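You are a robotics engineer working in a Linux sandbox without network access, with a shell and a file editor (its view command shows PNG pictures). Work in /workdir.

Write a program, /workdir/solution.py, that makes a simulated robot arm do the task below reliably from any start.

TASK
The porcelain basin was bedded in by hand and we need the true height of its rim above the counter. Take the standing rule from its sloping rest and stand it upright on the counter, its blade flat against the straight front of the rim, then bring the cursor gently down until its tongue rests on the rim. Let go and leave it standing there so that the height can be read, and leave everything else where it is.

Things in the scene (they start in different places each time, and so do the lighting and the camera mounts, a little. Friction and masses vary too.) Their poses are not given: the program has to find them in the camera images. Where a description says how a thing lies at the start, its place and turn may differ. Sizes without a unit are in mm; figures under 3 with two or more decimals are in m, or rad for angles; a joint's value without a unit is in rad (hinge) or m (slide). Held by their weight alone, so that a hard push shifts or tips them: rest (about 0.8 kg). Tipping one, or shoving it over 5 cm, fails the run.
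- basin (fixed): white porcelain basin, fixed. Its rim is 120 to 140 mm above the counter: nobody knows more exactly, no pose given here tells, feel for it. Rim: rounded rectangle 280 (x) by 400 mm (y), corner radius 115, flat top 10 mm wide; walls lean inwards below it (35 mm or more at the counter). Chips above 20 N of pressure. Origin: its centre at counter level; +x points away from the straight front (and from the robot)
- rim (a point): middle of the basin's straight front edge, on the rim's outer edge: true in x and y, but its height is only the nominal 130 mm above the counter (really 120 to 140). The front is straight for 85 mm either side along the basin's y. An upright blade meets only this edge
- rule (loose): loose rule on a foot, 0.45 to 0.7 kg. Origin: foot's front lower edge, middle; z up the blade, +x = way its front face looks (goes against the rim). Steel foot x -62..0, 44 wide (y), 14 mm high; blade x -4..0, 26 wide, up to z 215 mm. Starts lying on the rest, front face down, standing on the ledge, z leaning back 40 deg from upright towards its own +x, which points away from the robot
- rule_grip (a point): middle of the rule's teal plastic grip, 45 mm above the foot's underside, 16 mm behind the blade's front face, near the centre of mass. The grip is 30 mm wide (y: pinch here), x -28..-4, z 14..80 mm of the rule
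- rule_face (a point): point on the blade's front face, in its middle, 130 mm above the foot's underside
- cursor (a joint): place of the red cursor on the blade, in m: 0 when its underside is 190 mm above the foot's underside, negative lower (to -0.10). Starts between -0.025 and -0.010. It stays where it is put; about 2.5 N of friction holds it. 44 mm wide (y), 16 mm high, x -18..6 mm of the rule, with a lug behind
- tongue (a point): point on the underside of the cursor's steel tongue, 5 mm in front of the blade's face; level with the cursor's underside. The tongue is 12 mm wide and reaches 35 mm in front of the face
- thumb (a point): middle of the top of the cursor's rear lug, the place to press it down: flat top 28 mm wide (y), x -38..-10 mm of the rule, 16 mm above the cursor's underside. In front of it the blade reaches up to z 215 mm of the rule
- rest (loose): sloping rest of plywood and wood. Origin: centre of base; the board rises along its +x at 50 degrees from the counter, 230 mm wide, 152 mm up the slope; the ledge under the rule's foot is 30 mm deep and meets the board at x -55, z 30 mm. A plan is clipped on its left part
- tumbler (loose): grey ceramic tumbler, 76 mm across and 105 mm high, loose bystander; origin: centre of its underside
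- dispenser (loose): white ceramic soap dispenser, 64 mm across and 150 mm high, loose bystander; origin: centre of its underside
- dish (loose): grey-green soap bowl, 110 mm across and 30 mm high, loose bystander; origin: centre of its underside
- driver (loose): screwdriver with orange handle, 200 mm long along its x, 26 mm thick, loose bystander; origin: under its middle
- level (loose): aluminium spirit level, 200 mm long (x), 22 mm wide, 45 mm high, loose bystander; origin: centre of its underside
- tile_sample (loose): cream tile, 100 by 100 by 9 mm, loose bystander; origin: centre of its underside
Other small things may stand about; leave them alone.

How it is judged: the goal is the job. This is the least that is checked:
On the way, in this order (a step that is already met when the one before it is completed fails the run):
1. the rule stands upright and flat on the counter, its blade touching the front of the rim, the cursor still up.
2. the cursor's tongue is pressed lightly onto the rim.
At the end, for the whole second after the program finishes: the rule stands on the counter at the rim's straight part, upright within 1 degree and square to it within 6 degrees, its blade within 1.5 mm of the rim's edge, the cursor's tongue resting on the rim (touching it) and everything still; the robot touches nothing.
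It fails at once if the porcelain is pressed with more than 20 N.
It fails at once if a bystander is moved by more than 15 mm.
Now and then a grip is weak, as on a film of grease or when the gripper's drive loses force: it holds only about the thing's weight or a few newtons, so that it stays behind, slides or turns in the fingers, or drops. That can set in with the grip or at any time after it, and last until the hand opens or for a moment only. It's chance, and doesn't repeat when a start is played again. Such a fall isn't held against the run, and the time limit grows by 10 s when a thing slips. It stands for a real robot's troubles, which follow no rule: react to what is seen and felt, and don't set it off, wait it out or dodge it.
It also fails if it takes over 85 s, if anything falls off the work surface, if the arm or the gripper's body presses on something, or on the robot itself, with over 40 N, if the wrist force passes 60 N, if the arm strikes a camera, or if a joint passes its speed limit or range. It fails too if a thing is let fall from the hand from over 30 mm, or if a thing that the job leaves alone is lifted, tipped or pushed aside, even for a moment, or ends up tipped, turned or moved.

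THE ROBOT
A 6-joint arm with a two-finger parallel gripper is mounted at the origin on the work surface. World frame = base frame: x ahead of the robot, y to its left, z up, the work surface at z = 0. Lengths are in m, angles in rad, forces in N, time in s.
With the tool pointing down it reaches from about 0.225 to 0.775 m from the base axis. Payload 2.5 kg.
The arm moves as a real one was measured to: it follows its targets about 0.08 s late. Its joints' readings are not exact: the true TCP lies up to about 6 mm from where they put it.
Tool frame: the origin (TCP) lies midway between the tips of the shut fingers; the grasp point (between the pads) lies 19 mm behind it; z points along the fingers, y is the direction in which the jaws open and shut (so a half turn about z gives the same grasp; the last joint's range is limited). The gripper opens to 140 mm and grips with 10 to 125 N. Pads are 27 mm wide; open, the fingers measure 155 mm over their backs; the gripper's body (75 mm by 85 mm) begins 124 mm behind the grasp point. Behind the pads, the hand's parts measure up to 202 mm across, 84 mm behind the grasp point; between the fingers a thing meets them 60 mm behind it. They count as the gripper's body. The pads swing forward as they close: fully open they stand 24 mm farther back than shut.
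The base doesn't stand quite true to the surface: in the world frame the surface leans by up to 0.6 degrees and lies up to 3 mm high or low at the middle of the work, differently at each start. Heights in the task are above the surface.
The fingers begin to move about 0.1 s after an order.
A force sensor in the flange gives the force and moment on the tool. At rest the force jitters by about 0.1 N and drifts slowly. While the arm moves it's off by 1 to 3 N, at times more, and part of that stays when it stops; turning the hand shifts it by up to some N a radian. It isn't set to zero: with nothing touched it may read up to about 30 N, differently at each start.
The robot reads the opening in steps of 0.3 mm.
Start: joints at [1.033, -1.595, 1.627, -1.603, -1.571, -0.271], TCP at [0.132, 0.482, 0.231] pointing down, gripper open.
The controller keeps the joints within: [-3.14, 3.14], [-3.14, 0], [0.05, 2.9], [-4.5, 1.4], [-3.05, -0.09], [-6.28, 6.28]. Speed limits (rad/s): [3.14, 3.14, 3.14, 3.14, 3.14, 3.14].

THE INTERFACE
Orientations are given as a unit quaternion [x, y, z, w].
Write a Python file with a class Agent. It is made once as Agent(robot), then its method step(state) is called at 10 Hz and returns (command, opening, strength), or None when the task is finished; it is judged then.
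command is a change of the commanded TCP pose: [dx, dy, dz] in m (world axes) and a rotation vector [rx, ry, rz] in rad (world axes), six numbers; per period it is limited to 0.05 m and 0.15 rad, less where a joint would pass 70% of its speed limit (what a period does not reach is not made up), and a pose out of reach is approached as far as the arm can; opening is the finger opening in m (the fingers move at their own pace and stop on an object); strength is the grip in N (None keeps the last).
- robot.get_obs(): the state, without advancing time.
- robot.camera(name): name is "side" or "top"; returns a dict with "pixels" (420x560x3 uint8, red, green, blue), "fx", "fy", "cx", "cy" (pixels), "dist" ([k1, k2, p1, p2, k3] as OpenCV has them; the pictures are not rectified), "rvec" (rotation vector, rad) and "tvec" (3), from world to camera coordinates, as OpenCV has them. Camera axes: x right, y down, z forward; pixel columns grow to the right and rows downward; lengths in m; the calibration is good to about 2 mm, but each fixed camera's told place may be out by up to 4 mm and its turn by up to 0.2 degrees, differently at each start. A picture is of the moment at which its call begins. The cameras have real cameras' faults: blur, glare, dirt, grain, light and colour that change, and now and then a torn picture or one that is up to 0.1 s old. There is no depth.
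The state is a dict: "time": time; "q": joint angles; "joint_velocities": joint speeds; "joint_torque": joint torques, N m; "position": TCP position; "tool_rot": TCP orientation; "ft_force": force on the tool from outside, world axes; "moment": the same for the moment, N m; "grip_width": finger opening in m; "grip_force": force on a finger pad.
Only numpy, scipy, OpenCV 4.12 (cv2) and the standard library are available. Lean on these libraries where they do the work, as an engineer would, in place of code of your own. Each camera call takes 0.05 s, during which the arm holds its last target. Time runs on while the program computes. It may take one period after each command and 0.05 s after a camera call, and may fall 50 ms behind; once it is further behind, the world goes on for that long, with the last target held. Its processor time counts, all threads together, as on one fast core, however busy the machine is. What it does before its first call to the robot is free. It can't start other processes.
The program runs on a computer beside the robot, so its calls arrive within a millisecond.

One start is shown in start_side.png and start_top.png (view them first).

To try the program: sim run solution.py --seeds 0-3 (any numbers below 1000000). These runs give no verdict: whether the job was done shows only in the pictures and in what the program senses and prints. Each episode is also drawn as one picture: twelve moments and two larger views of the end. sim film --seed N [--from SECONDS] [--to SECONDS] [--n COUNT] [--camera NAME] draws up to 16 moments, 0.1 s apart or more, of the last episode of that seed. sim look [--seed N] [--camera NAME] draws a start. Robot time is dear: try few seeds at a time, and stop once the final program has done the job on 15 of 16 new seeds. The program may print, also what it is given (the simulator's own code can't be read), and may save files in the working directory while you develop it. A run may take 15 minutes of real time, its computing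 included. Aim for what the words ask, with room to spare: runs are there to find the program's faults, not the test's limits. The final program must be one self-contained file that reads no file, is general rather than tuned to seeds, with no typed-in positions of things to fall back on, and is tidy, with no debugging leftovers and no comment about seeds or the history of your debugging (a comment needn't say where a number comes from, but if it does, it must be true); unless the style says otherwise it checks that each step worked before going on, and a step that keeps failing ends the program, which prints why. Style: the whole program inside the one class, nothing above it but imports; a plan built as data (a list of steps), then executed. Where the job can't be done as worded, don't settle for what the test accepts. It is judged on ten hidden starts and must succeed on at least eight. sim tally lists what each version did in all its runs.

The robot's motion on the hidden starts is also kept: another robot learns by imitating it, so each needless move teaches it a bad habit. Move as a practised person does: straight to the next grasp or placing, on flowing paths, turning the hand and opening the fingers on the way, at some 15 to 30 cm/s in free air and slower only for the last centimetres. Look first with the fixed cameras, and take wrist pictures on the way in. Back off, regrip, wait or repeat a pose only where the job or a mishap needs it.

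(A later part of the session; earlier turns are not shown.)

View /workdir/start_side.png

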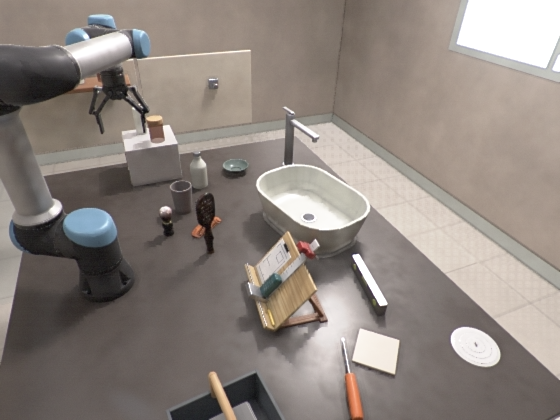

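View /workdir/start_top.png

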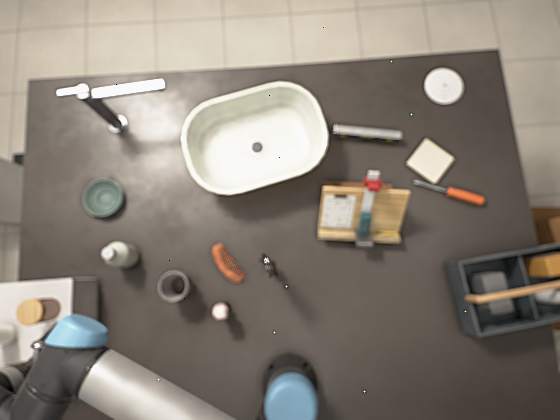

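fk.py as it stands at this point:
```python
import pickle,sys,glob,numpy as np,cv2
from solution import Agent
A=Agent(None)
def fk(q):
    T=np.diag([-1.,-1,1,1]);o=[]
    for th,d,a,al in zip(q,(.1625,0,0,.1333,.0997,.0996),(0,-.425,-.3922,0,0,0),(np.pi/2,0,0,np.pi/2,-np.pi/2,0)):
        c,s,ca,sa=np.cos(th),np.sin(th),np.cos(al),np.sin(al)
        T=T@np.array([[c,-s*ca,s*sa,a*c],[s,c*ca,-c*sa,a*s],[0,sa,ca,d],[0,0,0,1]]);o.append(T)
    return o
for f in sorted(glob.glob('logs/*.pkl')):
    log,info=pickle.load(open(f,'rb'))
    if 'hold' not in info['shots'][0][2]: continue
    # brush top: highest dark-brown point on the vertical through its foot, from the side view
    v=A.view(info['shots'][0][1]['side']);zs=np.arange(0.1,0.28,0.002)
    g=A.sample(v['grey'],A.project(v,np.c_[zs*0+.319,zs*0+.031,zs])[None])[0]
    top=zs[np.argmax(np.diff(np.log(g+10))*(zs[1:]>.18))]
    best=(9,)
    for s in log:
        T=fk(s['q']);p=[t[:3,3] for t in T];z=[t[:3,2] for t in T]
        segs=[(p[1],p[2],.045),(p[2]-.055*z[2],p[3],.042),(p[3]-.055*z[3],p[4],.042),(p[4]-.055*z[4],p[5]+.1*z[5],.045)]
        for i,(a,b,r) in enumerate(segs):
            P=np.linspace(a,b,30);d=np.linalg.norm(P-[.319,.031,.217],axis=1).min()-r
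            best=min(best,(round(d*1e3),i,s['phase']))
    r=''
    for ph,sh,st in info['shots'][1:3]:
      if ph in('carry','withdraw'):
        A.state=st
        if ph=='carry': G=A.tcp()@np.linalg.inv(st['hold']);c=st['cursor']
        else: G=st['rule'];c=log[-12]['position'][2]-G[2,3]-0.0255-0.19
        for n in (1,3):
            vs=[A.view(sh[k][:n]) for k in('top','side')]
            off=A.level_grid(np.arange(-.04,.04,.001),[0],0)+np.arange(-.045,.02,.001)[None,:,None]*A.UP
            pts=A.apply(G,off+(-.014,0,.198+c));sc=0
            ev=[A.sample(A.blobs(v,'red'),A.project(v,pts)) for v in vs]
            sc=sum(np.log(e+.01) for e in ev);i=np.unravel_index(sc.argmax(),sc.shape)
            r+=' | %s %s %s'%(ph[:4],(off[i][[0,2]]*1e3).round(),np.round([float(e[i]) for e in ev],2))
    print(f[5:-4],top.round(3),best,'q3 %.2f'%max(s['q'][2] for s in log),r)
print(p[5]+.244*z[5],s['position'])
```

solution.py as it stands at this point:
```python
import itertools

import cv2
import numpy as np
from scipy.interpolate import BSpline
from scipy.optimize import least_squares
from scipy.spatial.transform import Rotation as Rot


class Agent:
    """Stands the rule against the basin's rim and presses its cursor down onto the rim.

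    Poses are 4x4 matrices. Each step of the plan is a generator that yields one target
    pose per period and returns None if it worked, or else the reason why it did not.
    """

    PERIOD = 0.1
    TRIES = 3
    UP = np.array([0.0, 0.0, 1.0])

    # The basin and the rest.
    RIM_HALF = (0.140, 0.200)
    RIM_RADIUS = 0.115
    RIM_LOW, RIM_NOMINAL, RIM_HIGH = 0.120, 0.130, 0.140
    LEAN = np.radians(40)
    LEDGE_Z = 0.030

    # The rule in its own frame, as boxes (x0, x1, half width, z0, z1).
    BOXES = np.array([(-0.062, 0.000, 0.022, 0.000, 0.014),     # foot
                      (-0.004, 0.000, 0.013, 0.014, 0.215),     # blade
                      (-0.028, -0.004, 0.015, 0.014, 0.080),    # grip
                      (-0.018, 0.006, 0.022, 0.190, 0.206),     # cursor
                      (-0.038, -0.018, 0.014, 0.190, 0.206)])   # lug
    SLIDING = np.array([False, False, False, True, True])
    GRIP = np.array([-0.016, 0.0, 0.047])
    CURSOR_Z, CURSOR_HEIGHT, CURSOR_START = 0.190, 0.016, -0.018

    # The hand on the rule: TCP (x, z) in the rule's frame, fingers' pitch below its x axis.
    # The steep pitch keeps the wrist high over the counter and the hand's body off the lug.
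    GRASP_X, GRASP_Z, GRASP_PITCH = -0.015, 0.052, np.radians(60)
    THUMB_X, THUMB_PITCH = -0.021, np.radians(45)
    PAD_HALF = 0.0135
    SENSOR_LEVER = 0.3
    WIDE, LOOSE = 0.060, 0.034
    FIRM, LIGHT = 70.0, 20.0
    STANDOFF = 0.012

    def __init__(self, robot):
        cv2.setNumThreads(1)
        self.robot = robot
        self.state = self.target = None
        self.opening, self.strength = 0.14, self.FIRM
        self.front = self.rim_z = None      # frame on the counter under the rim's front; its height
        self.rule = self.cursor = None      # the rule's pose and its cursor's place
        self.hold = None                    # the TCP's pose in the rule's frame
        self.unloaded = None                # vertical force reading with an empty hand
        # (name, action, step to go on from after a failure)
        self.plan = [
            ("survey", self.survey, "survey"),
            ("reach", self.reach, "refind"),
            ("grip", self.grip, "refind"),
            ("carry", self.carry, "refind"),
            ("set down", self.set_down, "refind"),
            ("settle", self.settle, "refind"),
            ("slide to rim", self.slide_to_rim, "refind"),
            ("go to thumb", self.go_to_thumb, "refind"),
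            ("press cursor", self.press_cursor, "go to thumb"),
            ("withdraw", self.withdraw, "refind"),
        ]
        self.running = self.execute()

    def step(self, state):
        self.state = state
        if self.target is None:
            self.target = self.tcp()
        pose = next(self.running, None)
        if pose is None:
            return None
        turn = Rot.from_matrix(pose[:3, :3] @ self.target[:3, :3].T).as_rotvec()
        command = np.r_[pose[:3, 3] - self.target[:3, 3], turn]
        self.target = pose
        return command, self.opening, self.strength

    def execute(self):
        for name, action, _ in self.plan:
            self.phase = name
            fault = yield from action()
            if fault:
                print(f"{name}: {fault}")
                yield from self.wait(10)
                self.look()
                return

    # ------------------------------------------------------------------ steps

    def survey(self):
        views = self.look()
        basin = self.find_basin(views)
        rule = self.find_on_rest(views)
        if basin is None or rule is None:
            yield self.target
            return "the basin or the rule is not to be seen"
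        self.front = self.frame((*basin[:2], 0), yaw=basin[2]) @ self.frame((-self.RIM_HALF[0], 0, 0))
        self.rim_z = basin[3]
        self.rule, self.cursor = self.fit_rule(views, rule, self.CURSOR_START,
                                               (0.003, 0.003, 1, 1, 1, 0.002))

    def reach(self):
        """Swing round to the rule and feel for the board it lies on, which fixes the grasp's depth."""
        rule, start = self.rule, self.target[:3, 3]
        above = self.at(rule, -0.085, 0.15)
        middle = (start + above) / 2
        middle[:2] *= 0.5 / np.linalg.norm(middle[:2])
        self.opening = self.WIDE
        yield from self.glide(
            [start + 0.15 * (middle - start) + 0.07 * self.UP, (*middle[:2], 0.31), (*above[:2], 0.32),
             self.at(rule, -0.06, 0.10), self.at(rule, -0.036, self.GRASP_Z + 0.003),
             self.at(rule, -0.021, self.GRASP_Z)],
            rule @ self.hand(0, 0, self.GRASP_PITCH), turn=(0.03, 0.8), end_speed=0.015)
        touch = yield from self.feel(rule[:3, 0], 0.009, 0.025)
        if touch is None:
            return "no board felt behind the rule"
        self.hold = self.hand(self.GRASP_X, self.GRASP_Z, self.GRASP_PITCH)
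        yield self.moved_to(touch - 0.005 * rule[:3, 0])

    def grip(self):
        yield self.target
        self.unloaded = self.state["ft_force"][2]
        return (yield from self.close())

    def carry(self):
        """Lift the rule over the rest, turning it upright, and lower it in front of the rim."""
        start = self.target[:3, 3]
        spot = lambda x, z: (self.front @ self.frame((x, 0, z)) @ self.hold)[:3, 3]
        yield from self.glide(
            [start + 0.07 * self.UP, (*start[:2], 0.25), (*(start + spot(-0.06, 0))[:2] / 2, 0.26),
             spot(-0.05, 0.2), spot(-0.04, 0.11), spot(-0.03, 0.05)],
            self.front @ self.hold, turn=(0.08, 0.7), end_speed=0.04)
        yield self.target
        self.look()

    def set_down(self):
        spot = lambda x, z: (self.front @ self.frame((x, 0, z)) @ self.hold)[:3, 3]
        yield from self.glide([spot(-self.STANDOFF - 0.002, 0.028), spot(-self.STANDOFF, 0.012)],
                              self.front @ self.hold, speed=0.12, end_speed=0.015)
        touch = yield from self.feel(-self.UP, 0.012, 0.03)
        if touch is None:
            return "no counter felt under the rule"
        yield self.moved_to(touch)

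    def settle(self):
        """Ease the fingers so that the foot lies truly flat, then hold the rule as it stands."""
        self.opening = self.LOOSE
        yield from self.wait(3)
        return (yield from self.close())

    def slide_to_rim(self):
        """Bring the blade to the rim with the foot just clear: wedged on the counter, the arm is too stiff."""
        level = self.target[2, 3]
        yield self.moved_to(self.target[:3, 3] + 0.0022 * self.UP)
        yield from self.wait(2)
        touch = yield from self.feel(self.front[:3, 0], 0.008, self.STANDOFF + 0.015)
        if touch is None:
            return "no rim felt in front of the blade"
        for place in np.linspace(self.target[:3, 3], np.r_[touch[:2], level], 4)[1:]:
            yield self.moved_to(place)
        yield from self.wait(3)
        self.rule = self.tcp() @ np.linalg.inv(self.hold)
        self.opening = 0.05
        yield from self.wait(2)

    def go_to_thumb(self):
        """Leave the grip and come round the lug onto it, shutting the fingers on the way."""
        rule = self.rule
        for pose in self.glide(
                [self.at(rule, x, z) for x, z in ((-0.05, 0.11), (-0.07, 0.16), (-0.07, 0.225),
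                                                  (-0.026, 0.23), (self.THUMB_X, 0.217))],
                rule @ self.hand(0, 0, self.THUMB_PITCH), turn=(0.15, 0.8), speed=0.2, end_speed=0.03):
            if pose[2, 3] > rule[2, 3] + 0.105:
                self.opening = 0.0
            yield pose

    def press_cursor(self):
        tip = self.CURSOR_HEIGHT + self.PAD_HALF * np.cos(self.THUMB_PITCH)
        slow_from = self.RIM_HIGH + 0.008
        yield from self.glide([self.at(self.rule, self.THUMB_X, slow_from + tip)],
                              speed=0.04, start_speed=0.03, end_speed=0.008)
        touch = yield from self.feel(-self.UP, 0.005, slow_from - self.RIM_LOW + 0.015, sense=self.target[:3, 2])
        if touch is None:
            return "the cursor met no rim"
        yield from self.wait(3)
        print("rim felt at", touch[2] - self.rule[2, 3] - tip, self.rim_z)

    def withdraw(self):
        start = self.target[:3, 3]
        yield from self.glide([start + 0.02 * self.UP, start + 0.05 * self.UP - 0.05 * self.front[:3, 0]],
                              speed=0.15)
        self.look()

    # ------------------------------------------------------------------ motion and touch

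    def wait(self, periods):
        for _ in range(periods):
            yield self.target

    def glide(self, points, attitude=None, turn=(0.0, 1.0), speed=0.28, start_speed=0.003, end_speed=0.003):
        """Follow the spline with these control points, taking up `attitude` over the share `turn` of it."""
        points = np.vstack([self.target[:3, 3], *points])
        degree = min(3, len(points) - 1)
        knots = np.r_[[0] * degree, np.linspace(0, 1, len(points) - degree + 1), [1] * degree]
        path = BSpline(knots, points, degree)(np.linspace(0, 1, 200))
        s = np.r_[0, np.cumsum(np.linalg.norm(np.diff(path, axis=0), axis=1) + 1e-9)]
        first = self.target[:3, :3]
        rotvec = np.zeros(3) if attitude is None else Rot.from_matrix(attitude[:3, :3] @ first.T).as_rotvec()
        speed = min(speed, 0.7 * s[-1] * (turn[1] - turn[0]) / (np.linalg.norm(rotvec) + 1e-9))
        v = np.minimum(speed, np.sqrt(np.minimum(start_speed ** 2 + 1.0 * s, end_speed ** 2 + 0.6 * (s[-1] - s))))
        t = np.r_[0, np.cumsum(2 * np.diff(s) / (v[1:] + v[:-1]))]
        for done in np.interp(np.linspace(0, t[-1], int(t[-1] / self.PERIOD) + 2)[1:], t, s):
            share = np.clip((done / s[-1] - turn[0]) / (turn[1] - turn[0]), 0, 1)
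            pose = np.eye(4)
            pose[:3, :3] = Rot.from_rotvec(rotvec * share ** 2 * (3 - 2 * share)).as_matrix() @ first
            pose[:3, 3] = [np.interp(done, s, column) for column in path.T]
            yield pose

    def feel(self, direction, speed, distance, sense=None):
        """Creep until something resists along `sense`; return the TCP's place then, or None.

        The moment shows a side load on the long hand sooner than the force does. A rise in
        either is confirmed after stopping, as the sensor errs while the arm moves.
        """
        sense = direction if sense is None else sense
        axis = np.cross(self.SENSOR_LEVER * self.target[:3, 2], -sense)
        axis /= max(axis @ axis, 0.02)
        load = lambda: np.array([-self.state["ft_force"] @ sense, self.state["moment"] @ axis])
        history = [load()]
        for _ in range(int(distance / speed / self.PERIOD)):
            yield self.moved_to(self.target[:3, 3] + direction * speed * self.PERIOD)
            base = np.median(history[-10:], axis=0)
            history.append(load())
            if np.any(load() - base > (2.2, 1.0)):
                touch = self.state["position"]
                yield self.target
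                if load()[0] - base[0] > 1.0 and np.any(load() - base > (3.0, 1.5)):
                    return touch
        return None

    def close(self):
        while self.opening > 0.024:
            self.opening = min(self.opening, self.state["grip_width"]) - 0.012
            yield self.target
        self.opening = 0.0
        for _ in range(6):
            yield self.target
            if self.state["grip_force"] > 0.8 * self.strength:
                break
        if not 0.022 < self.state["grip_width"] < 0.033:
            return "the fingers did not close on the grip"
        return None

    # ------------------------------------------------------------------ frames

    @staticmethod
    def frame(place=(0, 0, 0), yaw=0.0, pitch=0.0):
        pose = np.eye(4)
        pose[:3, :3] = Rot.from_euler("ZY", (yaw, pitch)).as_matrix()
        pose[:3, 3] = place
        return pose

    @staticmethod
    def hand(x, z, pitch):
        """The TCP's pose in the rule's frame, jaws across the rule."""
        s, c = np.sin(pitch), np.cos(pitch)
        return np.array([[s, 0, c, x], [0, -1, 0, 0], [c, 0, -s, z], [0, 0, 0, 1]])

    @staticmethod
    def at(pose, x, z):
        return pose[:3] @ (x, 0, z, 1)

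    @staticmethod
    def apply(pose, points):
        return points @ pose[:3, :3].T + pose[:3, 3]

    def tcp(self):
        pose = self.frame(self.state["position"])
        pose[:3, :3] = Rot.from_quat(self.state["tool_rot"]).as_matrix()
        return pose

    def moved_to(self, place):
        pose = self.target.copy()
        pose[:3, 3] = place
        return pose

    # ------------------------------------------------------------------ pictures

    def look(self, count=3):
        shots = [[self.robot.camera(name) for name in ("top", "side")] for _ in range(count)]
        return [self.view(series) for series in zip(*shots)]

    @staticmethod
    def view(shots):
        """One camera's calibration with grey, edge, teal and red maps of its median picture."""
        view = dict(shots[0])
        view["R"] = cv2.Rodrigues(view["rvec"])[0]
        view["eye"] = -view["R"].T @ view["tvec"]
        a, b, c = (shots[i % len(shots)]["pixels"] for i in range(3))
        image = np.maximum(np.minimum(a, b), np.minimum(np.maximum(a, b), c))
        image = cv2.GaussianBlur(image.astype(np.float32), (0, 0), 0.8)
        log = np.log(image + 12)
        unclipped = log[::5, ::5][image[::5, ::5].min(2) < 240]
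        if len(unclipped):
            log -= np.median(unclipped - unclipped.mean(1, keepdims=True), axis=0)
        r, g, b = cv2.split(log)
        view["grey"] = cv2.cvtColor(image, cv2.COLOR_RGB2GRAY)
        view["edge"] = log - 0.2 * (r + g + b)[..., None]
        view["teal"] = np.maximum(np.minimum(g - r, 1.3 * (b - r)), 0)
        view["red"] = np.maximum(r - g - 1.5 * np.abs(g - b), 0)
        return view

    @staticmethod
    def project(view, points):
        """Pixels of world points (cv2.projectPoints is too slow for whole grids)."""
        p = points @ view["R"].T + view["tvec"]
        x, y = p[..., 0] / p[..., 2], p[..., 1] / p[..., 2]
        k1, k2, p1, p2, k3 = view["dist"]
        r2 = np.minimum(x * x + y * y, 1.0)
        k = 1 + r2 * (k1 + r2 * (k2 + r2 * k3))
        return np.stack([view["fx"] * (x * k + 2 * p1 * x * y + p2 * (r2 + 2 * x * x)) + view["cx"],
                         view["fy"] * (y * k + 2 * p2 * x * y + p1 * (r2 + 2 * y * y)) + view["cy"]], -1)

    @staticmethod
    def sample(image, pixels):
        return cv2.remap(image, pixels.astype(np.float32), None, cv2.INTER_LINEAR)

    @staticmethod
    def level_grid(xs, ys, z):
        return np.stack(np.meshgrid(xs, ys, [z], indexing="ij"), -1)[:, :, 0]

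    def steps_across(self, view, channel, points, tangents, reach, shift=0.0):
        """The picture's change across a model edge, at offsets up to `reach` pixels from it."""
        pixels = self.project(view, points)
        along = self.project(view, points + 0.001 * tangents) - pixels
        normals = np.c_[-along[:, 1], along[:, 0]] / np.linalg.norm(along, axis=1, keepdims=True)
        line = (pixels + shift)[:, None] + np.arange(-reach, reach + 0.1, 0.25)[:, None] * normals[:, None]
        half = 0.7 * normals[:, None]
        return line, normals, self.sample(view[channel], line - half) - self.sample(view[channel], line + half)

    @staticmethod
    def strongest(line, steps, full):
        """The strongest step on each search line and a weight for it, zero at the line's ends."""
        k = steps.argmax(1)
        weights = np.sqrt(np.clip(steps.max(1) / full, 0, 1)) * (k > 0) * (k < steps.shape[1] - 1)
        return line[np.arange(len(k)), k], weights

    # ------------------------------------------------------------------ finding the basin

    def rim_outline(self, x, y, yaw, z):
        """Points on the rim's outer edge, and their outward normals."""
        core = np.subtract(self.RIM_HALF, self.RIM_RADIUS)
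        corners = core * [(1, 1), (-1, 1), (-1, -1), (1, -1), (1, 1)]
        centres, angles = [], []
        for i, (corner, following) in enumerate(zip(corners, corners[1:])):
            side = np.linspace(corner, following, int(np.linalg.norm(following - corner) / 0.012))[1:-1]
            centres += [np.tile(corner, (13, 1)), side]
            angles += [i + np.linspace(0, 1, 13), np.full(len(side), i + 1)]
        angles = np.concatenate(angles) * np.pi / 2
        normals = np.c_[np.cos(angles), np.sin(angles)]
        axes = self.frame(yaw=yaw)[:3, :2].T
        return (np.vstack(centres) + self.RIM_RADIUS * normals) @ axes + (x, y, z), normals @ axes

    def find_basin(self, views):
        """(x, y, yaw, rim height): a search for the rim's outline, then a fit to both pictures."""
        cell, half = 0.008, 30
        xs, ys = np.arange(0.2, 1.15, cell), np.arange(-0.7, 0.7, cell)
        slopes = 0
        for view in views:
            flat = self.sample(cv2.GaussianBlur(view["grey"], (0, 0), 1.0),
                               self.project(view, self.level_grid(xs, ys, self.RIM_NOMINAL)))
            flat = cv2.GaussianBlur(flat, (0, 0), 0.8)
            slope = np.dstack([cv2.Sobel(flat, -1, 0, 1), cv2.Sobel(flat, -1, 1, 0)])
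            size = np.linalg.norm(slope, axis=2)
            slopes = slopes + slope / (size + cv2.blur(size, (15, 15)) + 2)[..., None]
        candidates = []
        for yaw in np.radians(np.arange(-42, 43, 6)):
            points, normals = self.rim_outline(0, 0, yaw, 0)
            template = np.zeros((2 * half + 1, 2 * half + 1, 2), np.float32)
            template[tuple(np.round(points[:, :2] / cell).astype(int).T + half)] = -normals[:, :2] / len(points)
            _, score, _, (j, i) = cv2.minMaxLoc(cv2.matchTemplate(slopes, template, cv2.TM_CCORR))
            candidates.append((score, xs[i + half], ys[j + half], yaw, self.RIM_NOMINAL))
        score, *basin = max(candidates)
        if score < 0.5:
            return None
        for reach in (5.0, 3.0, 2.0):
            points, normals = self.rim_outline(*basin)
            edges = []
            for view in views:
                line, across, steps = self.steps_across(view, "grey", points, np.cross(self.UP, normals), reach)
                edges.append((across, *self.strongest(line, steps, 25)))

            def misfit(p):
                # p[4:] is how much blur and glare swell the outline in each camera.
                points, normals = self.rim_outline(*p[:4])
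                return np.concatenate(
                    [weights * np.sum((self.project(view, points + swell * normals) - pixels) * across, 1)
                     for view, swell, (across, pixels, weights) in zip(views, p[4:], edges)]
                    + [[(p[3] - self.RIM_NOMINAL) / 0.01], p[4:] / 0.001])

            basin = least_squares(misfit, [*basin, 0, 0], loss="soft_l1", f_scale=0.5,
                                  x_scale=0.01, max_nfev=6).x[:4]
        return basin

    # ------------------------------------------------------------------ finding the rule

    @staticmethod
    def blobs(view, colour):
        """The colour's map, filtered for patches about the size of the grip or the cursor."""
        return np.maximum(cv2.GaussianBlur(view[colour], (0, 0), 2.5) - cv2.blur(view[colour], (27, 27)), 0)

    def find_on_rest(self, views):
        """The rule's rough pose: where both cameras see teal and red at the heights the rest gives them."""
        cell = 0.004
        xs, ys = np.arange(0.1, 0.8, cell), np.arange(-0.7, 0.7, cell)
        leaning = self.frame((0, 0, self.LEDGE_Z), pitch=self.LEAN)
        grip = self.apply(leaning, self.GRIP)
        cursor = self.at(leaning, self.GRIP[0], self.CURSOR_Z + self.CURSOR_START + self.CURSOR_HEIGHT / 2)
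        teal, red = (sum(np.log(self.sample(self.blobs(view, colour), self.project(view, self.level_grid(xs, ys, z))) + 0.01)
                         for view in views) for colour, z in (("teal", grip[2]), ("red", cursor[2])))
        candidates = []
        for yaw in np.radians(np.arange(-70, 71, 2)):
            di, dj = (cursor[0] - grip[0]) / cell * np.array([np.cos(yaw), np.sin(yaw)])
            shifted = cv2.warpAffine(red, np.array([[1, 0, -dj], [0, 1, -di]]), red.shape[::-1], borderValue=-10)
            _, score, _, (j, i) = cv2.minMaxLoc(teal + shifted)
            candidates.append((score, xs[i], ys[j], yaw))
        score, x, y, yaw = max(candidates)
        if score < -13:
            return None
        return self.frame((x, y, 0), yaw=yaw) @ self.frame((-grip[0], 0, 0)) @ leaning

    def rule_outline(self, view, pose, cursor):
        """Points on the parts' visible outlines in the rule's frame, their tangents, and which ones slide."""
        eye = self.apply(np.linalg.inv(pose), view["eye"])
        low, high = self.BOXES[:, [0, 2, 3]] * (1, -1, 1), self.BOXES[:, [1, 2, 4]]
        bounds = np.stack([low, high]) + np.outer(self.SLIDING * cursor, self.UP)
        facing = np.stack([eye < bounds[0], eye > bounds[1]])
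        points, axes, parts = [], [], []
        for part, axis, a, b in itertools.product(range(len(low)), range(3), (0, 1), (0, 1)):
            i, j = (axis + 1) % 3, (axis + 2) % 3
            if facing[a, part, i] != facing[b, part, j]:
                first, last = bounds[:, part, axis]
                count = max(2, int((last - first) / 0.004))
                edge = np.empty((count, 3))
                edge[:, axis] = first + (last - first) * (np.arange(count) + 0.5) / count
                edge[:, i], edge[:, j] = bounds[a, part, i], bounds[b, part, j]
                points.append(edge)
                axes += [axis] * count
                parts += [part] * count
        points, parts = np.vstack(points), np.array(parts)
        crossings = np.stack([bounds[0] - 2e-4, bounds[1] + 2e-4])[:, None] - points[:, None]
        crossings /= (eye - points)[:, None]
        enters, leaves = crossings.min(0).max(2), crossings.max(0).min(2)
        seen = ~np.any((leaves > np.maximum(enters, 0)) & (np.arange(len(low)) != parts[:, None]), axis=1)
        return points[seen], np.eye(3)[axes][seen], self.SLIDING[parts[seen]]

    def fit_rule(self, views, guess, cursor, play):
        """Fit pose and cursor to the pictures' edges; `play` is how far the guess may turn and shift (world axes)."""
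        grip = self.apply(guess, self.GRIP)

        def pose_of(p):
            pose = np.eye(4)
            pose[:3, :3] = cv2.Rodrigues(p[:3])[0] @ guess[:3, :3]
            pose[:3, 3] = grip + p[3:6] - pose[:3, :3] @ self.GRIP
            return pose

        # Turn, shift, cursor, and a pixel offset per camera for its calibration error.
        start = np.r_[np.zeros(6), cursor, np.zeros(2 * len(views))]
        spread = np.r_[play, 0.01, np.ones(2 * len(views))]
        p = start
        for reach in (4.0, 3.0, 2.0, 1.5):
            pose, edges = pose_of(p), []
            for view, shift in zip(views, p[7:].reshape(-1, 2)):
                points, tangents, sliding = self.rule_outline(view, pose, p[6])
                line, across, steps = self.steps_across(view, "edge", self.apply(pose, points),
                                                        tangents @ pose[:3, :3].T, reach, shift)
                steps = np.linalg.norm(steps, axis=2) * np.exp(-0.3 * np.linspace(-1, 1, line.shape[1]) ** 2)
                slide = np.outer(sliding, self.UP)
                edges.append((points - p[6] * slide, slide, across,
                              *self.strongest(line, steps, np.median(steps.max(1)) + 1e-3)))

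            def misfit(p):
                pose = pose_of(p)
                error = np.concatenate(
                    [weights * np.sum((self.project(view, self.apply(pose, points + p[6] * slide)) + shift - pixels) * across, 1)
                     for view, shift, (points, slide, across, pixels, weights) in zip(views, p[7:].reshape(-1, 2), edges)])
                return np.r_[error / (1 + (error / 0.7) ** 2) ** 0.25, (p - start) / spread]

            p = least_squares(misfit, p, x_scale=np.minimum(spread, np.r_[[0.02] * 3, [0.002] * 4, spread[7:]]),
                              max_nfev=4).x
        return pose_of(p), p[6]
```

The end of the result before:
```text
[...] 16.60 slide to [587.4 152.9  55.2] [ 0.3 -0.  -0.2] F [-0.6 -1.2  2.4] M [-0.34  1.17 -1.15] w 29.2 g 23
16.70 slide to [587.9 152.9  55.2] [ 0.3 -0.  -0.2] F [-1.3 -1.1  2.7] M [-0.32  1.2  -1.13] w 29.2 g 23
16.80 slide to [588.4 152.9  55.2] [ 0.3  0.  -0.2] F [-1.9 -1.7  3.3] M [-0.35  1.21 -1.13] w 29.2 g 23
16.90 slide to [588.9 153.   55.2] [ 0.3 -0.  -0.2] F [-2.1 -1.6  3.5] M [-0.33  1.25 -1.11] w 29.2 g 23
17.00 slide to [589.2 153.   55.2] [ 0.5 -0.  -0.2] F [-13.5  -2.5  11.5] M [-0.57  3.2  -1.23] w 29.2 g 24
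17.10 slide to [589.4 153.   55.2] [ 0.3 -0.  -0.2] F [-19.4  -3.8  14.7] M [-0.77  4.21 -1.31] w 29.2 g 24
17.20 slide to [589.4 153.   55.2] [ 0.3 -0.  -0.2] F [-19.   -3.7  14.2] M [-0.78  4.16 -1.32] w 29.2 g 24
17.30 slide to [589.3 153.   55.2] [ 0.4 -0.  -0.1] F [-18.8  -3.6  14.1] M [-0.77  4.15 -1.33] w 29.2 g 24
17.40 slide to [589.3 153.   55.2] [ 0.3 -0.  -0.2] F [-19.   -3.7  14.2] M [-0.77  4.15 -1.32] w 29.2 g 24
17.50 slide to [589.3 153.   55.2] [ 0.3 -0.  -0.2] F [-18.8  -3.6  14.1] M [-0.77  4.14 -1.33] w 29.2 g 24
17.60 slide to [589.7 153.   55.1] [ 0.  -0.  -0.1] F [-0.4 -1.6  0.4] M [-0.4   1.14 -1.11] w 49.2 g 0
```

```bash
cd /workdir; sed -i 's/best=(9,)/best=(999,)/' fk.py; python3 fk.py | cut -c1-52
cat > p2.py <<'E'
import re
s=open('solution.py').read()
a=s.index('    # The hand on the rule'); b=s.index('    # ------------------------------------------------------------------ frames')
s=s[:a]+'''    # The hand on the rule: TCP (x, z) in the rule's frame, fingers' pitch below its x axis.
    # The steep pitch keeps the wrist high over the counter and the hand's body off the lug.
    GRASP_X, GRASP_Z, GRASP_PITCH = -0.013, 0.052, np.radians(60)
    THUMB_X, THUMB_PITCH = -0.021, np.radians(45)
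    THUMB_TIP = 0.0115      # from the TCP down to the shut fingers' lowest edge at that pitch
    SENSOR_LEVER = 0.3
    WIDE, LOOSE = 0.060, 0.034
    FIRM, HARDEST = 70.0, 125.0
    STANDOFF = 0.010

    class Fault(Exception):
        """A step did not work."""

    def __init__(self, robot):
        cv2.setNumThreads(1)
        self.robot = robot
        self.state = self.target = None
        self.opening, self.strength = 0.14, self.FIRM
        self.front = None           # frame on the counter, under the middle of the rim's front
        self.rule = None            # the rule's pose while it is not in the hand
        self.cursor = self.CURSOR_START
        self.hold = None            # the TCP's pose in the rule's frame while it is held
        self.squeeze = None         # finger width and force just after closing
        self.shifted = False        # the rule no longer sits in the hand as it was gripped
        self.thumb_x = self.THUMB_X
        self.rim_height = None
        self.plan = [
            # name          action             after a fault    go on from
            ("survey",       self.survey,       self.pause,      "survey"),
            ("reach",        self.reach,        self.find_again, "reach"),
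            ("grip",         self.grip,         self.find_again, "reach"),
            ("carry",        self.carry,        self.find_again, "reach"),
            ("set down",     self.set_down,     self.find_again, "reach"),
            ("settle",       self.settle,       self.find_again, "reach"),
            ("slide to rim", self.slide_to_rim, self.find_again, "reach"),
            ("go to thumb",  self.go_to_thumb,  self.withdraw,   "go to thumb"),
            ("press cursor", self.press_cursor, self.withdraw,   "go to thumb"),
            ("withdraw",     self.withdraw,     self.pause,      "withdraw"),
            ("inspect",      self.inspect,      self.pause,      "go to thumb"),
        ]
        self.running = self.execute()

    def step(self, state):
        self.state = state
        if self.target is None:
            self.target = self.tcp()
        pose = next(self.running, None)
        if pose is None:
            return None
        turn = Rot.from_matrix(pose[:3, :3] @ self.target[:3, :3].T).as_rotvec()
        command = np.r_[pose[:3, 3] - self.target[:3, 3], turn]
        self.target = pose
        return command, self.opening, self.strength

    def execute(self):
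        names = [name for name, *_ in self.plan]
        faults = dict.fromkeys(names, 0)
        index = 0
        while index < len(self.plan):
            name, action, remedy, resume = self.plan[index]
            try:
                yield from action()
                index += 1
                continue
            except self.Fault as fault:
                print(f"{name}: {fault}")
            faults[name] += 1
            if faults[name] >= self.TRIES:
                print(f"stopping: '{name}' failed {self.TRIES} times")
                return
            try:
                yield from remedy()
            except self.Fault as fault:
                print(f"stopping: {fault}")
                return
            index = names.index(resume)
        print(f"done: the rule stands at the rim, felt at about {1000 * self.rim_height:.0f} mm; "
              "read the exact height off its scale")

    # ------------------------------------------------------------------ steps

    def survey(self):
        views = self.look()
        basin = self.find_basin(views)
        self.rule = self.find_rule(views, [self.on_rest()])
        if basin is None or self.rule is None:
            raise self.Fault("the basin or the rule is not to be seen")
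        self.front = self.frame((*basin[:2], 0), yaw=basin[2]) @ self.frame((-self.RIM_HALF[0], 0, 0))
        yield from ()

    def reach(self):
        """Bring the fingers astride the grip; on the rest, the board's touch fixes their depth."""
        rule, start = self.rule, self.target[:3, 3]
        above, points = self.at(rule, -0.085, 0.15), []
        if np.linalg.norm((above - start)[:2]) > 0.07:
            middle = (start + above) / 2
            middle[:2] *= min(1.8, 0.5 / np.linalg.norm(middle[:2]))
            points = [start + 0.15 * (middle - start) + 0.07 * self.UP, (*middle[:2], 0.31), (*above[:2], 0.32)]
        points += [self.at(rule, -0.06, 0.10), self.at(rule, -0.036, self.GRASP_Z + 0.003)]
        grasp = rule @ self.hand(self.GRASP_X, self.GRASP_Z, self.GRASP_PITCH)
        self.opening = self.WIDE
        if self.is_upright(rule):
            yield from self.glide(points + [grasp[:3, 3]], grasp, turn=(0.0, 0.6))
            return
        yield from self.glide(points + [self.at(rule, -0.020, self.GRASP_Z)], grasp, turn=(0.03, 0.8), end_speed=0.012)
        touch = yield from self.feel(rule[:3, 0], 0.009, 0.025, "the board behind the rule")
        yield self.moved_to(touch - 0.005 * rule[:3, 0])

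    def grip(self):
        yield from self.close()
        self.hold, self.shifted = self.hand(self.GRASP_X, self.GRASP_Z, self.GRASP_PITCH), False

    def carry(self):
        """Lift the rule over the rest, turning it upright, and bring it down in front of the rim."""
        start, end = self.target[:3, 3], self.spot(-0.03, 0.05)
        if self.is_upright(self.rule) and np.linalg.norm((end - start)[:2]) < 0.08:
            points = [start + 0.025 * self.UP, self.spot(-0.025, 0.025)]
        else:
            points = [start + 0.07 * self.UP, (*start[:2], 0.25), (*(start + self.spot(-0.06, 0))[:2] / 2, 0.26),
                      self.spot(-0.05, 0.2), self.spot(-0.04, 0.11), end]
        for pose in self.glide(points, self.front @ self.hold, turn=(0.08, 0.7), end_speed=0.03):
            yield pose
            if self.grip_weakened():
                if self.state["position"][2] < start[2] + 0.025 and pose[2, 3] > self.state["position"][2]:
                    raise self.Fault("the grip gave way on lifting")
                self.strength = self.HARDEST

    def set_down(self):
        """See how the rule sits in the hand, then lower it onto the counter just short of the rim."""
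        yield self.target
        expected = self.tcp() @ np.linalg.inv(self.hold)
        seen = self.find_in_hand(self.look(1), expected)
        if self.strength > self.FIRM or self.has_moved(seen, expected):
            seen = self.find_in_hand(self.look(), expected)
            self.shifted = self.has_moved(seen, expected)
        standoff, height = self.STANDOFF, 0.013
        if self.shifted or self.strength > self.FIRM:
            self.hold = np.linalg.inv(seen) @ self.tcp()
            standoff, height = 2 * standoff, 0.022
        yield from self.glide([self.spot(-standoff - 0.002, height + 0.012), self.spot(-standoff, height)],
                              self.front @ self.hold, speed=0.12, end_speed=0.012)
        self.grip_weakened()
        touch = yield from self.feel(-self.UP, 0.012, height + 0.015, "the counter under the rule")
        yield self.moved_to(touch)

    def settle(self):
        """Ease the fingers so that the foot lies truly flat, then hold the rule as it stands."""
        self.opening = self.LOOSE
        yield from self.wait(3)
        if self.shifted:
            raise self.Fault("the rule has shifted in the hand")
        yield from self.close()

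    def slide_to_rim(self):
        """Slide the rule forward until its blade meets the rim, slowly because that contact is very stiff."""
        forward = self.front[:3, 0]
        gap = (self.spot(0, 0) - self.target[:3, 3]) @ forward
        if gap > self.STANDOFF + 0.002:
            yield from self.glide([self.target[:3, 3] + (gap - self.STANDOFF) * forward], speed=0.02)
        yield from self.feel(forward, 0.003, self.STANDOFF + 0.014, "the rim in front of the blade", run_in=3)
        yield from self.wait(3)
        self.rule, self.hold = self.tcp() @ np.linalg.inv(self.hold), None
        self.opening = 0.05
        yield from self.wait(2)

    def go_to_thumb(self):
        """Leave the grip and come round the lug to just above it, shutting the fingers on the way."""
        rule = self.rule
        points = [self.at(rule, x, z) for x, z in
                  ((-0.05, 0.11), (-0.07, 0.16), (-0.07, 0.225), (self.thumb_x - 0.005, 0.232))]
        points = [point for point in points if point[2] > self.target[2, 3]] + [self.at(rule, self.thumb_x, 0.219)]
        for pose in self.glide(points, rule @ self.hand(0, 0, self.THUMB_PITCH), turn=(0.15, 0.8),
                               speed=0.2, end_speed=0.035):
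            if pose[2, 3] > rule[2, 3] + 0.105:
                self.opening = 0.0
            yield pose

    def press_cursor(self):
        """Run the cursor down to above the highest possible rim, then creep until its tongue lands."""
        tip, slow_from = self.CURSOR_HEIGHT + self.THUMB_TIP, self.RIM_HIGH + 0.009
        try:
            yield from self.glide([self.at(self.rule, self.thumb_x, slow_from + tip)],
                                  speed=0.035, start_speed=0.035, end_speed=0.007)
        except self.Fault:
            self.thumb_x -= 0.005
            raise
        # With the fingertips sticking on the lug, the load builds up along the fingers.
        touch = yield from self.feel(-self.UP, 0.006, slow_from - self.RIM_LOW + 0.012, "the rim under the tongue",
                                     force=5.0, sense=self.target[:3, 2])
        self.rim_height = touch[2] - self.rule[2, 3] - tip
        yield from self.wait(3)

    def withdraw(self):
        start = self.target[:3, 3]
        yield from self.glide([start + 0.025 * self.UP, start + 0.045 * self.UP - 0.05 * self.front[:3, 0]], speed=0.15)

    def inspect(self):
        yield self.target
        cursor = self.at(self.rule, self.RED_X, self.rim_height + self.CURSOR_HEIGHT / 2)
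        if not any(self.shows(view, "red", cursor) for view in self.look()):
            raise self.Fault("the cursor is not to be seen at the rim")

    # ------------------------------------------------------------------ remedies

    def pause(self):
        yield from self.wait(2)

    def find_again(self):
        """Put the rule down if it is still in the hand, let go, stand back and look for it."""
        if self.hold is not None and self.opening == 0 and self.state["grip_width"] > 0.02:
            yield from self.wait(2)
            try:
                yield from self.feel(-self.UP, 0.012, self.fall_height() + 0.004, "support under the rule")
            except self.Fault as fault:
                print(f"putting down: {fault}")
        self.hold, self.opening, self.strength = None, self.WIDE, self.FIRM
        yield from self.wait(2)
        start, back = self.target[:3, 3], -self.target[:3, 2]
        yield from self.glide([start + back * max(0.02, (0.19 - start[2]) / back[2])])
        for _ in range(self.TRIES):
            yield self.target
            rule = self.find_rule(self.look(), [self.on_rest(), np.eye(4)])
            if rule is not None:
                self.rule = rule
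                return
            aside = self.frame((0, 0, 0.03), yaw=0.3) @ self.target
            aside[2, 3] = max(aside[2, 3], 0.3)
            yield from self.glide([(*self.target[:2, 3], aside[2, 3]), aside[:3, 3]], aside)
        raise self.Fault("the rule is neither on its rest nor standing, so it cannot be gripped safely")

    def fall_height(self):
        """How far the held rule is above the rest it was lifted from, or else above the counter."""
        foot = (self.tcp() @ np.linalg.inv(self.hold))[:3, 3]
        over_start = np.linalg.norm((foot - self.rule[:3, 3])[:2]) < 0.03
        return foot[2] - (self.rule[2, 3] if over_start else 0.0)

    # ------------------------------------------------------------------ motion and touch

    def wait(self, periods):
        for _ in range(periods):
            yield self.target

    def glide(self, points, attitude=None, turn=(0.0, 1.0), speed=0.28, start_speed=0.003, end_speed=0.003):
        """Follow the spline with these control points, taking up `attitude` over the share `turn` of it."""
        points = np.vstack([self.target[:3, 3], *points])
        degree = min(3, len(points) - 1)
        knots = np.r_[[0] * degree, np.linspace(0, 1, len(points) - degree + 1), [1] * degree]
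        path = BSpline(knots, points, degree)(np.linspace(0, 1, 200))
        s = np.r_[0, np.cumsum(np.linalg.norm(np.diff(path, axis=0), axis=1) + 1e-9)]
        first = self.target[:3, :3]
        rotvec = np.zeros(3) if attitude is None else Rot.from_matrix(attitude[:3, :3] @ first.T).as_rotvec()
        speed = min(speed, 0.7 * s[-1] * (turn[1] - turn[0]) / (np.linalg.norm(rotvec) + 1e-9))
        v = np.minimum(speed, np.sqrt(np.minimum(start_speed ** 2 + 1.0 * s, end_speed ** 2 + 0.6 * (s[-1] - s))))
        t = np.r_[0, np.cumsum(2 * np.diff(s) / (v[1:] + v[:-1]))]
        forces = []
        for done in np.interp(np.linspace(0, t[-1], int(t[-1] / self.PERIOD) + 2)[1:], t, s):
            share = np.clip((done / s[-1] - turn[0]) / (turn[1] - turn[0]), 0, 1)
            pose = np.eye(4)
            pose[:3, :3] = Rot.from_rotvec(rotvec * share ** 2 * (3 - 2 * share)).as_matrix() @ first
            pose[:3, 3] = [np.interp(done, s, column) for column in path.T]
            move = pose[:3, 3] - self.target[:3, 3]
            yield pose
            forces.append(self.state["ft_force"])
            if len(forces) > 3 and (forces[-3] - forces[-1]) @ move > 12.0 * np.linalg.norm(move):
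                yield self.moved_to(self.state["position"] - 0.5 * move)
                raise self.Fault("something is in the way")

    def feel(self, direction, speed, distance, what, force=3.0, sense=None, run_in=0):
        """Creep until `force` resists along `sense`, and return the TCP's place then.

        The moment shows a side load on the long hand more cleanly than the force does, and a
        touch is confirmed after stopping, as the sensor errs while the arm moves. For the first
        `run_in` periods, sliding friction may build up without counting as a touch.
        """
        sense = direction if sense is None else sense
        axis = np.cross(self.SENSOR_LEVER * self.target[:3, 2], -sense)
        axis /= max(axis @ axis, 0.02)

        def load():
            return np.array([-self.state["ft_force"] @ sense, self.state["moment"] @ axis])

        start, free, doubts = self.target[:3, 3], [load()], 0
        for period in itertools.count():
            if (self.target[:3, 3] - start) @ direction > distance:
                raise self.Fault(f"did not feel {what}")
            move = direction * speed * self.PERIOD / (3 if doubts else 1)
            yield self.moved_to(self.target[:3, 3] + move)
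            base = np.median(free[-8:], axis=0) + (6.0 if period < run_in else 0.0)
            if np.any(load() - base > force):
                touch = self.state["position"]
                yield self.moved_to(self.target[:3, 3] - self.LAG / self.PERIOD * move)
                if np.any(load() - base > 0.8 * force) and load()[0] - base[0] > 1.0:
                    return touch
            if period == run_in - 1 or doubts > 5:
                free, doubts = [load()], 0
            elif np.any(load() - base > (2.0, 0.8)):
                doubts += 1
            elif period >= run_in:
                free.append(load())
                doubts = 0

    def close(self):
        self.strength = self.FIRM
        while self.opening > 0.024:
            self.opening = min(self.opening, self.state["grip_width"]) - 0.012
            yield self.target
        self.opening = 0.0
        for _ in range(5):
            yield self.target
            if self.state["grip_force"] > 0.8 * self.FIRM:
                break
        self.squeeze = self.state["grip_width"], self.state["grip_force"]
        if not 0.022 < self.state["grip_width"] < 0.033:
            raise self.Fault("the fingers did not close on the grip")

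    def grip_weakened(self):
        """Whether the fingers have stirred on the rule since they closed; a fault if it is gone."""
        if self.state["grip_width"] < 0.02:
            raise self.Fault("the rule has slipped out of the hand")
        width, force = self.squeeze
        return (abs(self.state["grip_width"] - width) > 0.0007 or abs(self.state["grip_force"] - force) > 7
                or self.state["grip_force"] < 0.8 * self.FIRM)

'''+s[b:]
s=s.replace('''pose per period and returns None if it worked, or else the reason why it did not.''','''pose per period and raises a Fault if it did not work.''')
s=s.replace("    PERIOD = 0.1\n    TRIES = 3","    PERIOD, LAG = 0.1, 0.08\n    TRIES = 4")
s=s.replace("    GRIP = np.array([-0.016, 0.0, 0.047])\n","    GRIP = np.array([-0.016, 0.0, 0.047])\n    RED_X = -0.020      # middle of the red of cursor and lug, as seen from behind\n")
s=s.replace('''    def moved_to(''','''    def spot(self, x, z):
        """The TCP's place when the held rule's foot is at (x, z) in the frame of the rim's front."""
        return (self.front @ self.frame((x, 0, z)) @ self.hold)[:3, 3]

    def on_rest(self):
        return self.frame((0, 0, self.LEDGE_Z), pitch=self.LEAN)

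    @staticmethod
    def is_upright(rule):
        return rule[2, 2] > 0.95

    def has_moved(self, seen, expected):
        change = np.linalg.inv(expected) @ seen
        shift = self.apply(change, self.GRIP) - self.GRIP
        return np.hypot(shift[0], shift[2]) > 0.008 or abs(change[0, 2]) > np.radians(3.5)

    def moved_to(''')
a=s.index('    def find_on_rest'); b=s.index('    def rule_outline')
s=s[:a]+'''    def shows(self, view, colour, point):
        return self.sample(self.blobs(view, colour), self.project(view, point[None, None]))[0, 0] > 0.03

    def find_rule(self, views, postures):
        """The rule's pose, or None: where teal and red are seen at the heights that a posture gives them."""
        cell = 0.004
        xs, ys = np.arange(0.1, 0.8, cell), np.arange(-0.7, 0.7, cell)
        parts = {"teal": self.GRIP,
                 "red": np.array([self.RED_X, 0, self.CURSOR_Z + self.cursor + self.CURSOR_HEIGHT / 2])}
        candidates = []
        for posture in postures:
            grip, cursor = (self.apply(posture, point) for point in parts.values())
            teal, red = (sum(np.log(0.01 + self.sample(self.blobs(view, colour), self.project(view, self.level_grid(xs, ys, z))))
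                             for view in views) for colour, z in zip(parts, (grip[2], cursor[2])))
            for yaw in np.radians(np.arange(-70, 71, 2)):
                di, dj = (cursor[0] - grip[0]) / cell * np.array([np.cos(yaw), np.sin(yaw)])
                shifted = cv2.warpAffine(red, np.array([[1, 0, -dj], [0, 1, -di]]), red.shape[::-1], borderValue=-10)
                _, score, _, (j, i) = cv2.minMaxLoc(teal + shifted)
                candidates.append((score, self.frame((xs[i], ys[j], 0), yaw=yaw) @ self.frame((-grip[0], 0, 0)) @ posture))
        score, guess = max(candidates, key=lambda candidate: candidate[0])
        views = [view for view in views
                 if any(self.shows(view, colour, self.apply(guess, point)) for colour, point in parts.items())]
        if score < -13 or not views:
            return None
        if self.is_upright(guess):
            # Standing, the colours lie above each other and do not tell which way the rule faces.
            centre = self.apply(guess, self.GRIP * (1, 0, 0))
            turned = [self.frame(centre, yaw=yaw) @ self.frame(self.GRIP * (-1, 0, 0)) for yaw in np.radians(np.arange(-80, 81, 10))]
            shifts = [self.frame((x, y, 0)) for x in np.arange(-2, 3) * 0.003 for y in np.arange(-2, 3) * 0.003]
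            guess = max((self.best_match(views, pose, [shift @ pose for shift in shifts]) for pose in turned),
                        key=lambda match: match[0])[1]
        rule, self.cursor = self.fit_rule(views, guess, (0.003, 0.003, 1, 1, 1, 0.002))
        return rule

    def find_in_hand(self, views, expected):
        """The held rule's pose: between the pads it can only slide in its x and z and turn about its y."""
        side = views[1:]
        poses = [expected @ self.frame(self.GRIP + (x, 0, z), pitch=pitch) @ self.frame(-self.GRIP)
                 for pitch in np.radians((-9, -6, -3, 0, 3, 6)) for x in np.arange(-3, 8) * 0.003
                 for z in np.arange(-11, 4) * 0.003]
        _, guess = self.best_match(side, expected, poses)
        seen, _ = self.fit_rule(side, guess, (0.02, 0.02, 0.002, 0.003, 0.003, 0.003))
        change = np.linalg.inv(expected) @ seen
        grip = self.apply(change, self.GRIP) * (1, 0, 1)
        return expected @ self.frame(grip, pitch=np.arcsin(change[0, 2])) @ self.frame(-self.GRIP)

    def best_match(self, views, near, poses):
        """Of these poses, all close to `near`, the one whose outline lies best on edges, with its score."""
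        poses, scores = np.array(poses), 0
        for view in views:
            points, tangents, _ = self.rule_outline(view, near, self.cursor)
            _, across, _ = self.steps_across(view, "edge", self.apply(near, points), tangents @ near[:3, :3].T, 0)
            pixels = self.project(view, points @ poses[:, :3, :3].transpose(0, 2, 1) + poses[:, None, :3, 3])
            steps = np.linalg.norm(self.sample(view["edge"], pixels - across) - self.sample(view["edge"], pixels + across), axis=2)
            scores = scores + np.mean(steps / (steps + 2 * np.median(steps) + 0.01), axis=1)
        return scores.max(), poses[scores.argmax()]

'''+s[b:]
s=s.replace("def fit_rule(self, views, guess, cursor, play)","def fit_rule(self, views, guess, play)").replace("start = np.r_[np.zeros(6), cursor,","start = np.r_[np.zeros(6), self.cursor,")
s=s.replace('''        pose[:3, :3] = Rot.from_euler("ZY", (yaw, pitch)).as_matrix()''','''        pose[:3, :3] = cv2.Rodrigues(np.array([0.0, 0.0, yaw]))[0] @ cv2.Rodrigues(np.array([0.0, pitch, 0.0]))[0]''')
s=s.replace('''        view["teal"] = np.maximum(np.minimum(g - r, 1.3 * (b - r)), 0)
        view["red"] = np.maximum(r - g - 1.5 * np.abs(g - b), 0)
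''','''        for name, colour in (("teal", np.minimum(g - r, 1.3 * (b - r))), ("red", r - g - 1.5 * np.abs(g - b))):
            # Keep the patches that are about as big as the grip or the cursor.
            colour = np.maximum(colour, 0)
            view[name] = np.maximum(cv2.GaussianBlur(colour, (0, 0), 2.5) - cv2.blur(colour, (27, 27)), 0)
''').replace("self.blobs(view, colour)","view[colour]")
a=s.index('    @staticmethod\n    def blobs'); b=s.index('    def shows')
s=s[:a]+s[b:]
open('solution.py','w').write(s)
E
python3 p2.py
cat > th.py <<'E'
import pickle,glob,time,numpy as np
from solution import Agent,Rot
np.set_printoptions(precision=1,suppress=True)
A=Agent(None)
def dv(G,P):
    D=np.linalg.inv(G)@P;return np.r_[(A.apply(D,A.GRIP)-A.GRIP)*1e3,np.degrees([D[0,2],D[1,0]])]
for f in sorted(glob.glob('logs/*.pkl')):
    log,info=pickle.load(open(f,'rb'))
    if 'hold' not in info['shots'][0][2]: continue
    o=f[5:-4].ljust(6)
    for ph,sh,st in info['shots'][1:3]:
        A.state=st;A.cursor=st['cursor'];V=lambda n:[A.view(sh[k][:n]) for k in('top','side')]
        if ph=='carry':
            G=A.tcp()@np.linalg.inv(st['hold'])@A.frame((-.002,0,0));t=time.time()
            o+=' h1 %s'%dv(G,A.find_in_hand(V(1),G))[[0,2,3]]+' %.2fs'%(time.time()-t)
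            o+=' h3 %s'%dv(G,A.find_in_hand(V(3),G))[[0,2,3]]
            G2=G@A.frame((-.012,0,.02),pitch=.1)
            o+=' off %s'%dv(G,A.find_in_hand(V(3),G2))[[0,2,3]]
        elif ph=='withdraw':
            G=st['rule']@A.frame((-.002,0,0));A.cursor=log[-12]['position'][2]-G[2,3]-0.0275-0.19;t=time.time()
            vs=V(3);c=A.at(G,A.RED_X,A.cursor+.198)
            P=A.find_rule(vs,[A.on_rest(),np.eye(4)]);o+=' stand %s %.2fs %s'%(None if P is None else dv(G,P),time.time()-t,[bool(A.shows(v,'red',c)) for v in vs])
        else:
            P=A.find_rule(V(3),[A.on_rest(),np.eye(4)]);o+=' rest %s'%dv(st['rule'],P)
    print(o)
E
OMP_NUM_THREADS=1 python3 th.py
```

```text
2356 0.222 (40, 1, 'slide to rim') q3 2.40  | carr [
24163 0.208 (41, 1, 'slide to rim') q3 2.42  | carr 
32696 0.212 (41, 0, 'go to thumb') q3 2.43  | carr [
36782 0.272 (39, 0, 'set down') q3 2.33  | carr [-10
37161 0.214 (43, 0, 'set down') q3 2.38  | carr [-7.
4326 0.206 (38, 0, 'set down') q3 2.26  | carr [-9. 
45578 0.258 (42, 0, 'slide to rim') q3 2.40  | carr 
47684 0.212 (33, 1, 'set down') q3 2.42  | carr [-38
58464 0.224 (42, 1, 'set down') q3 2.38  | carr [-10
6738 0.26 (39, 3, 'set down') q3 2.55  | carr [  4. 
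73057 0.218 (45, 3, 'set down') q3 2.52  | carr [-8.
80471 0.202 (49, 1, 'slide to rim') q3 2.50  | carr 
86675 0.252 (44, 2, 'slide to rim') q3 2.43  | carr 
87625 0.272 (51, 2, 'slide to rim') q3 2.50  | carr 
98549 0.232 (52, 1, 'slide to rim') q3 2.48  | carr 
9855 0.262 (43, 2, 'go to thumb') q3 2.45  | carr [-
[0.50790763 0.01612098 0.20972551] [0.50857693 0.016
2356   h1 [-0.6  2.6 -0.1] 0.13s h3 [-0.5  0.5  0.2] off [-0.7  2.4  0.1] stand [-5.9  1.7 -0.9 -0.  -0.3] 0.21s [True, True]
24163  h1 [ 3.2 -2.3  0.2] 0.14s h3 [ 3.  -2.   0.3] off [ 2.6 -2.4  0.2] stand [ 1.7  7.7  1.   0.  -0.7] 0.20s [True, True]
32696  h1 [-0.4  0.4  0.2] 0.11s h3 [-0.3  0.4  0.1] off [-0.4  2.2  0.1] stand [-2.1 11.3 -0.  -0.  54.6] 0.20s [False, True]
36782  h1 [ 2.7 -5.7 -0.4] 0.16s h3 [ 2.8 -5.9 -0.4] off [ 2.2 -4.1 -0.5] stand [-3.1  2.4 -2.6 -0.1 -5.3] 0.21s [True, True]
37161  h1 [-2.6  0.9  0.7] 0.11s h3 [-2.4  1.2  0.5] off [-0.4  0.6  0.3] stand [ 0.3  2.4 -2.4  0.1 -3.1] 0.18s [True, True]
4326   h1 [ 2.8 -5.3 -0.5] 0.11s h3 [ 0.5 -5.2 -0.1] off [ 2.1 -5.7 -0.4]
45578  h1 [-3.2  0.1  0.8] 0.13s h3 [-3.1  0.2  0.7] off [-3.3  0.2  0.7] stand [ 0.3  4.6 -2.4  0.2 -1.8] 0.21s [True, True]
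47684  h1 [-10.3   2.   -8.3] 0.11s h3 [-10.1  -0.6  -7.8] off [-19.3  -2.   -3.2] rest [ 0.2  6.3  0.1 -0.  -0.2]
58464  h1 [-8.2  3.3  2.4] 0.11s h3 [-8.3  3.4  2.4] off [-8.3  3.7  2.4] stand [-15.4  -9.6  -1.9   0.2 -57.1] 0.17s [True, True]
6738   h1 [ 0.1 -0.2 -0. ] 0.12s h3 [ 0.1 -0.5  0. ] off [-0.  -0.7  0. ] stand [ 1.9  7.7 -3.9 -0.1 -2.9] 0.20s [True, True]
73057  h1 [-3.4  6.2 -2. ] 0.11s h3 [-3.3  6.3 -2. ] off [-5.2  6.1 -1.5] stand [-8.2  4.7  0.6  0.  13.8] 0.17s [True, True]
80471  h1 [ 1.1 -4.4 -0.5] 0.12s h3 [ 1.1 -4.7 -0.5] off [ 0.5 -4.9 -0.6] stand [-2.5  2.6 -2.3  0.  -5.7] 0.20s [True, True]
86675  h1 [-7.7  0.9  2.7] 0.11s h3 [-4.4  8.   1. ] off [-4.4  7.7  0.9] stand [ -1.6   4.9  -1.5  -0.  -26.4] 0.18s [True, True]
87625  h1 [-5.2  6.4  0.1] 0.12s h3 [-5.2  7.3  0.1] off [-5.   7.  -0.2] stand [-7.6  9.1  1.1  0.1 -7.3] 0.22s [True, True]
98549  h1 [-7.5 -2.8  2.5] 0.11s h3 [-7.4 -2.7  2.5] off [-5.8 -2.8  2.4] stand [-17.8 -10.6  -7.4   0.1 -56.9] 0.18s [True, True]
9855   h1 [-1.4  5.4 -2.3] 0.11s h3 [-0.8  2.7 -2.7] off [-1.1  4.9 -2.4] stand [-4.9  4.7 -2.3  0.  -2.8] 0.17s [True, True]
```

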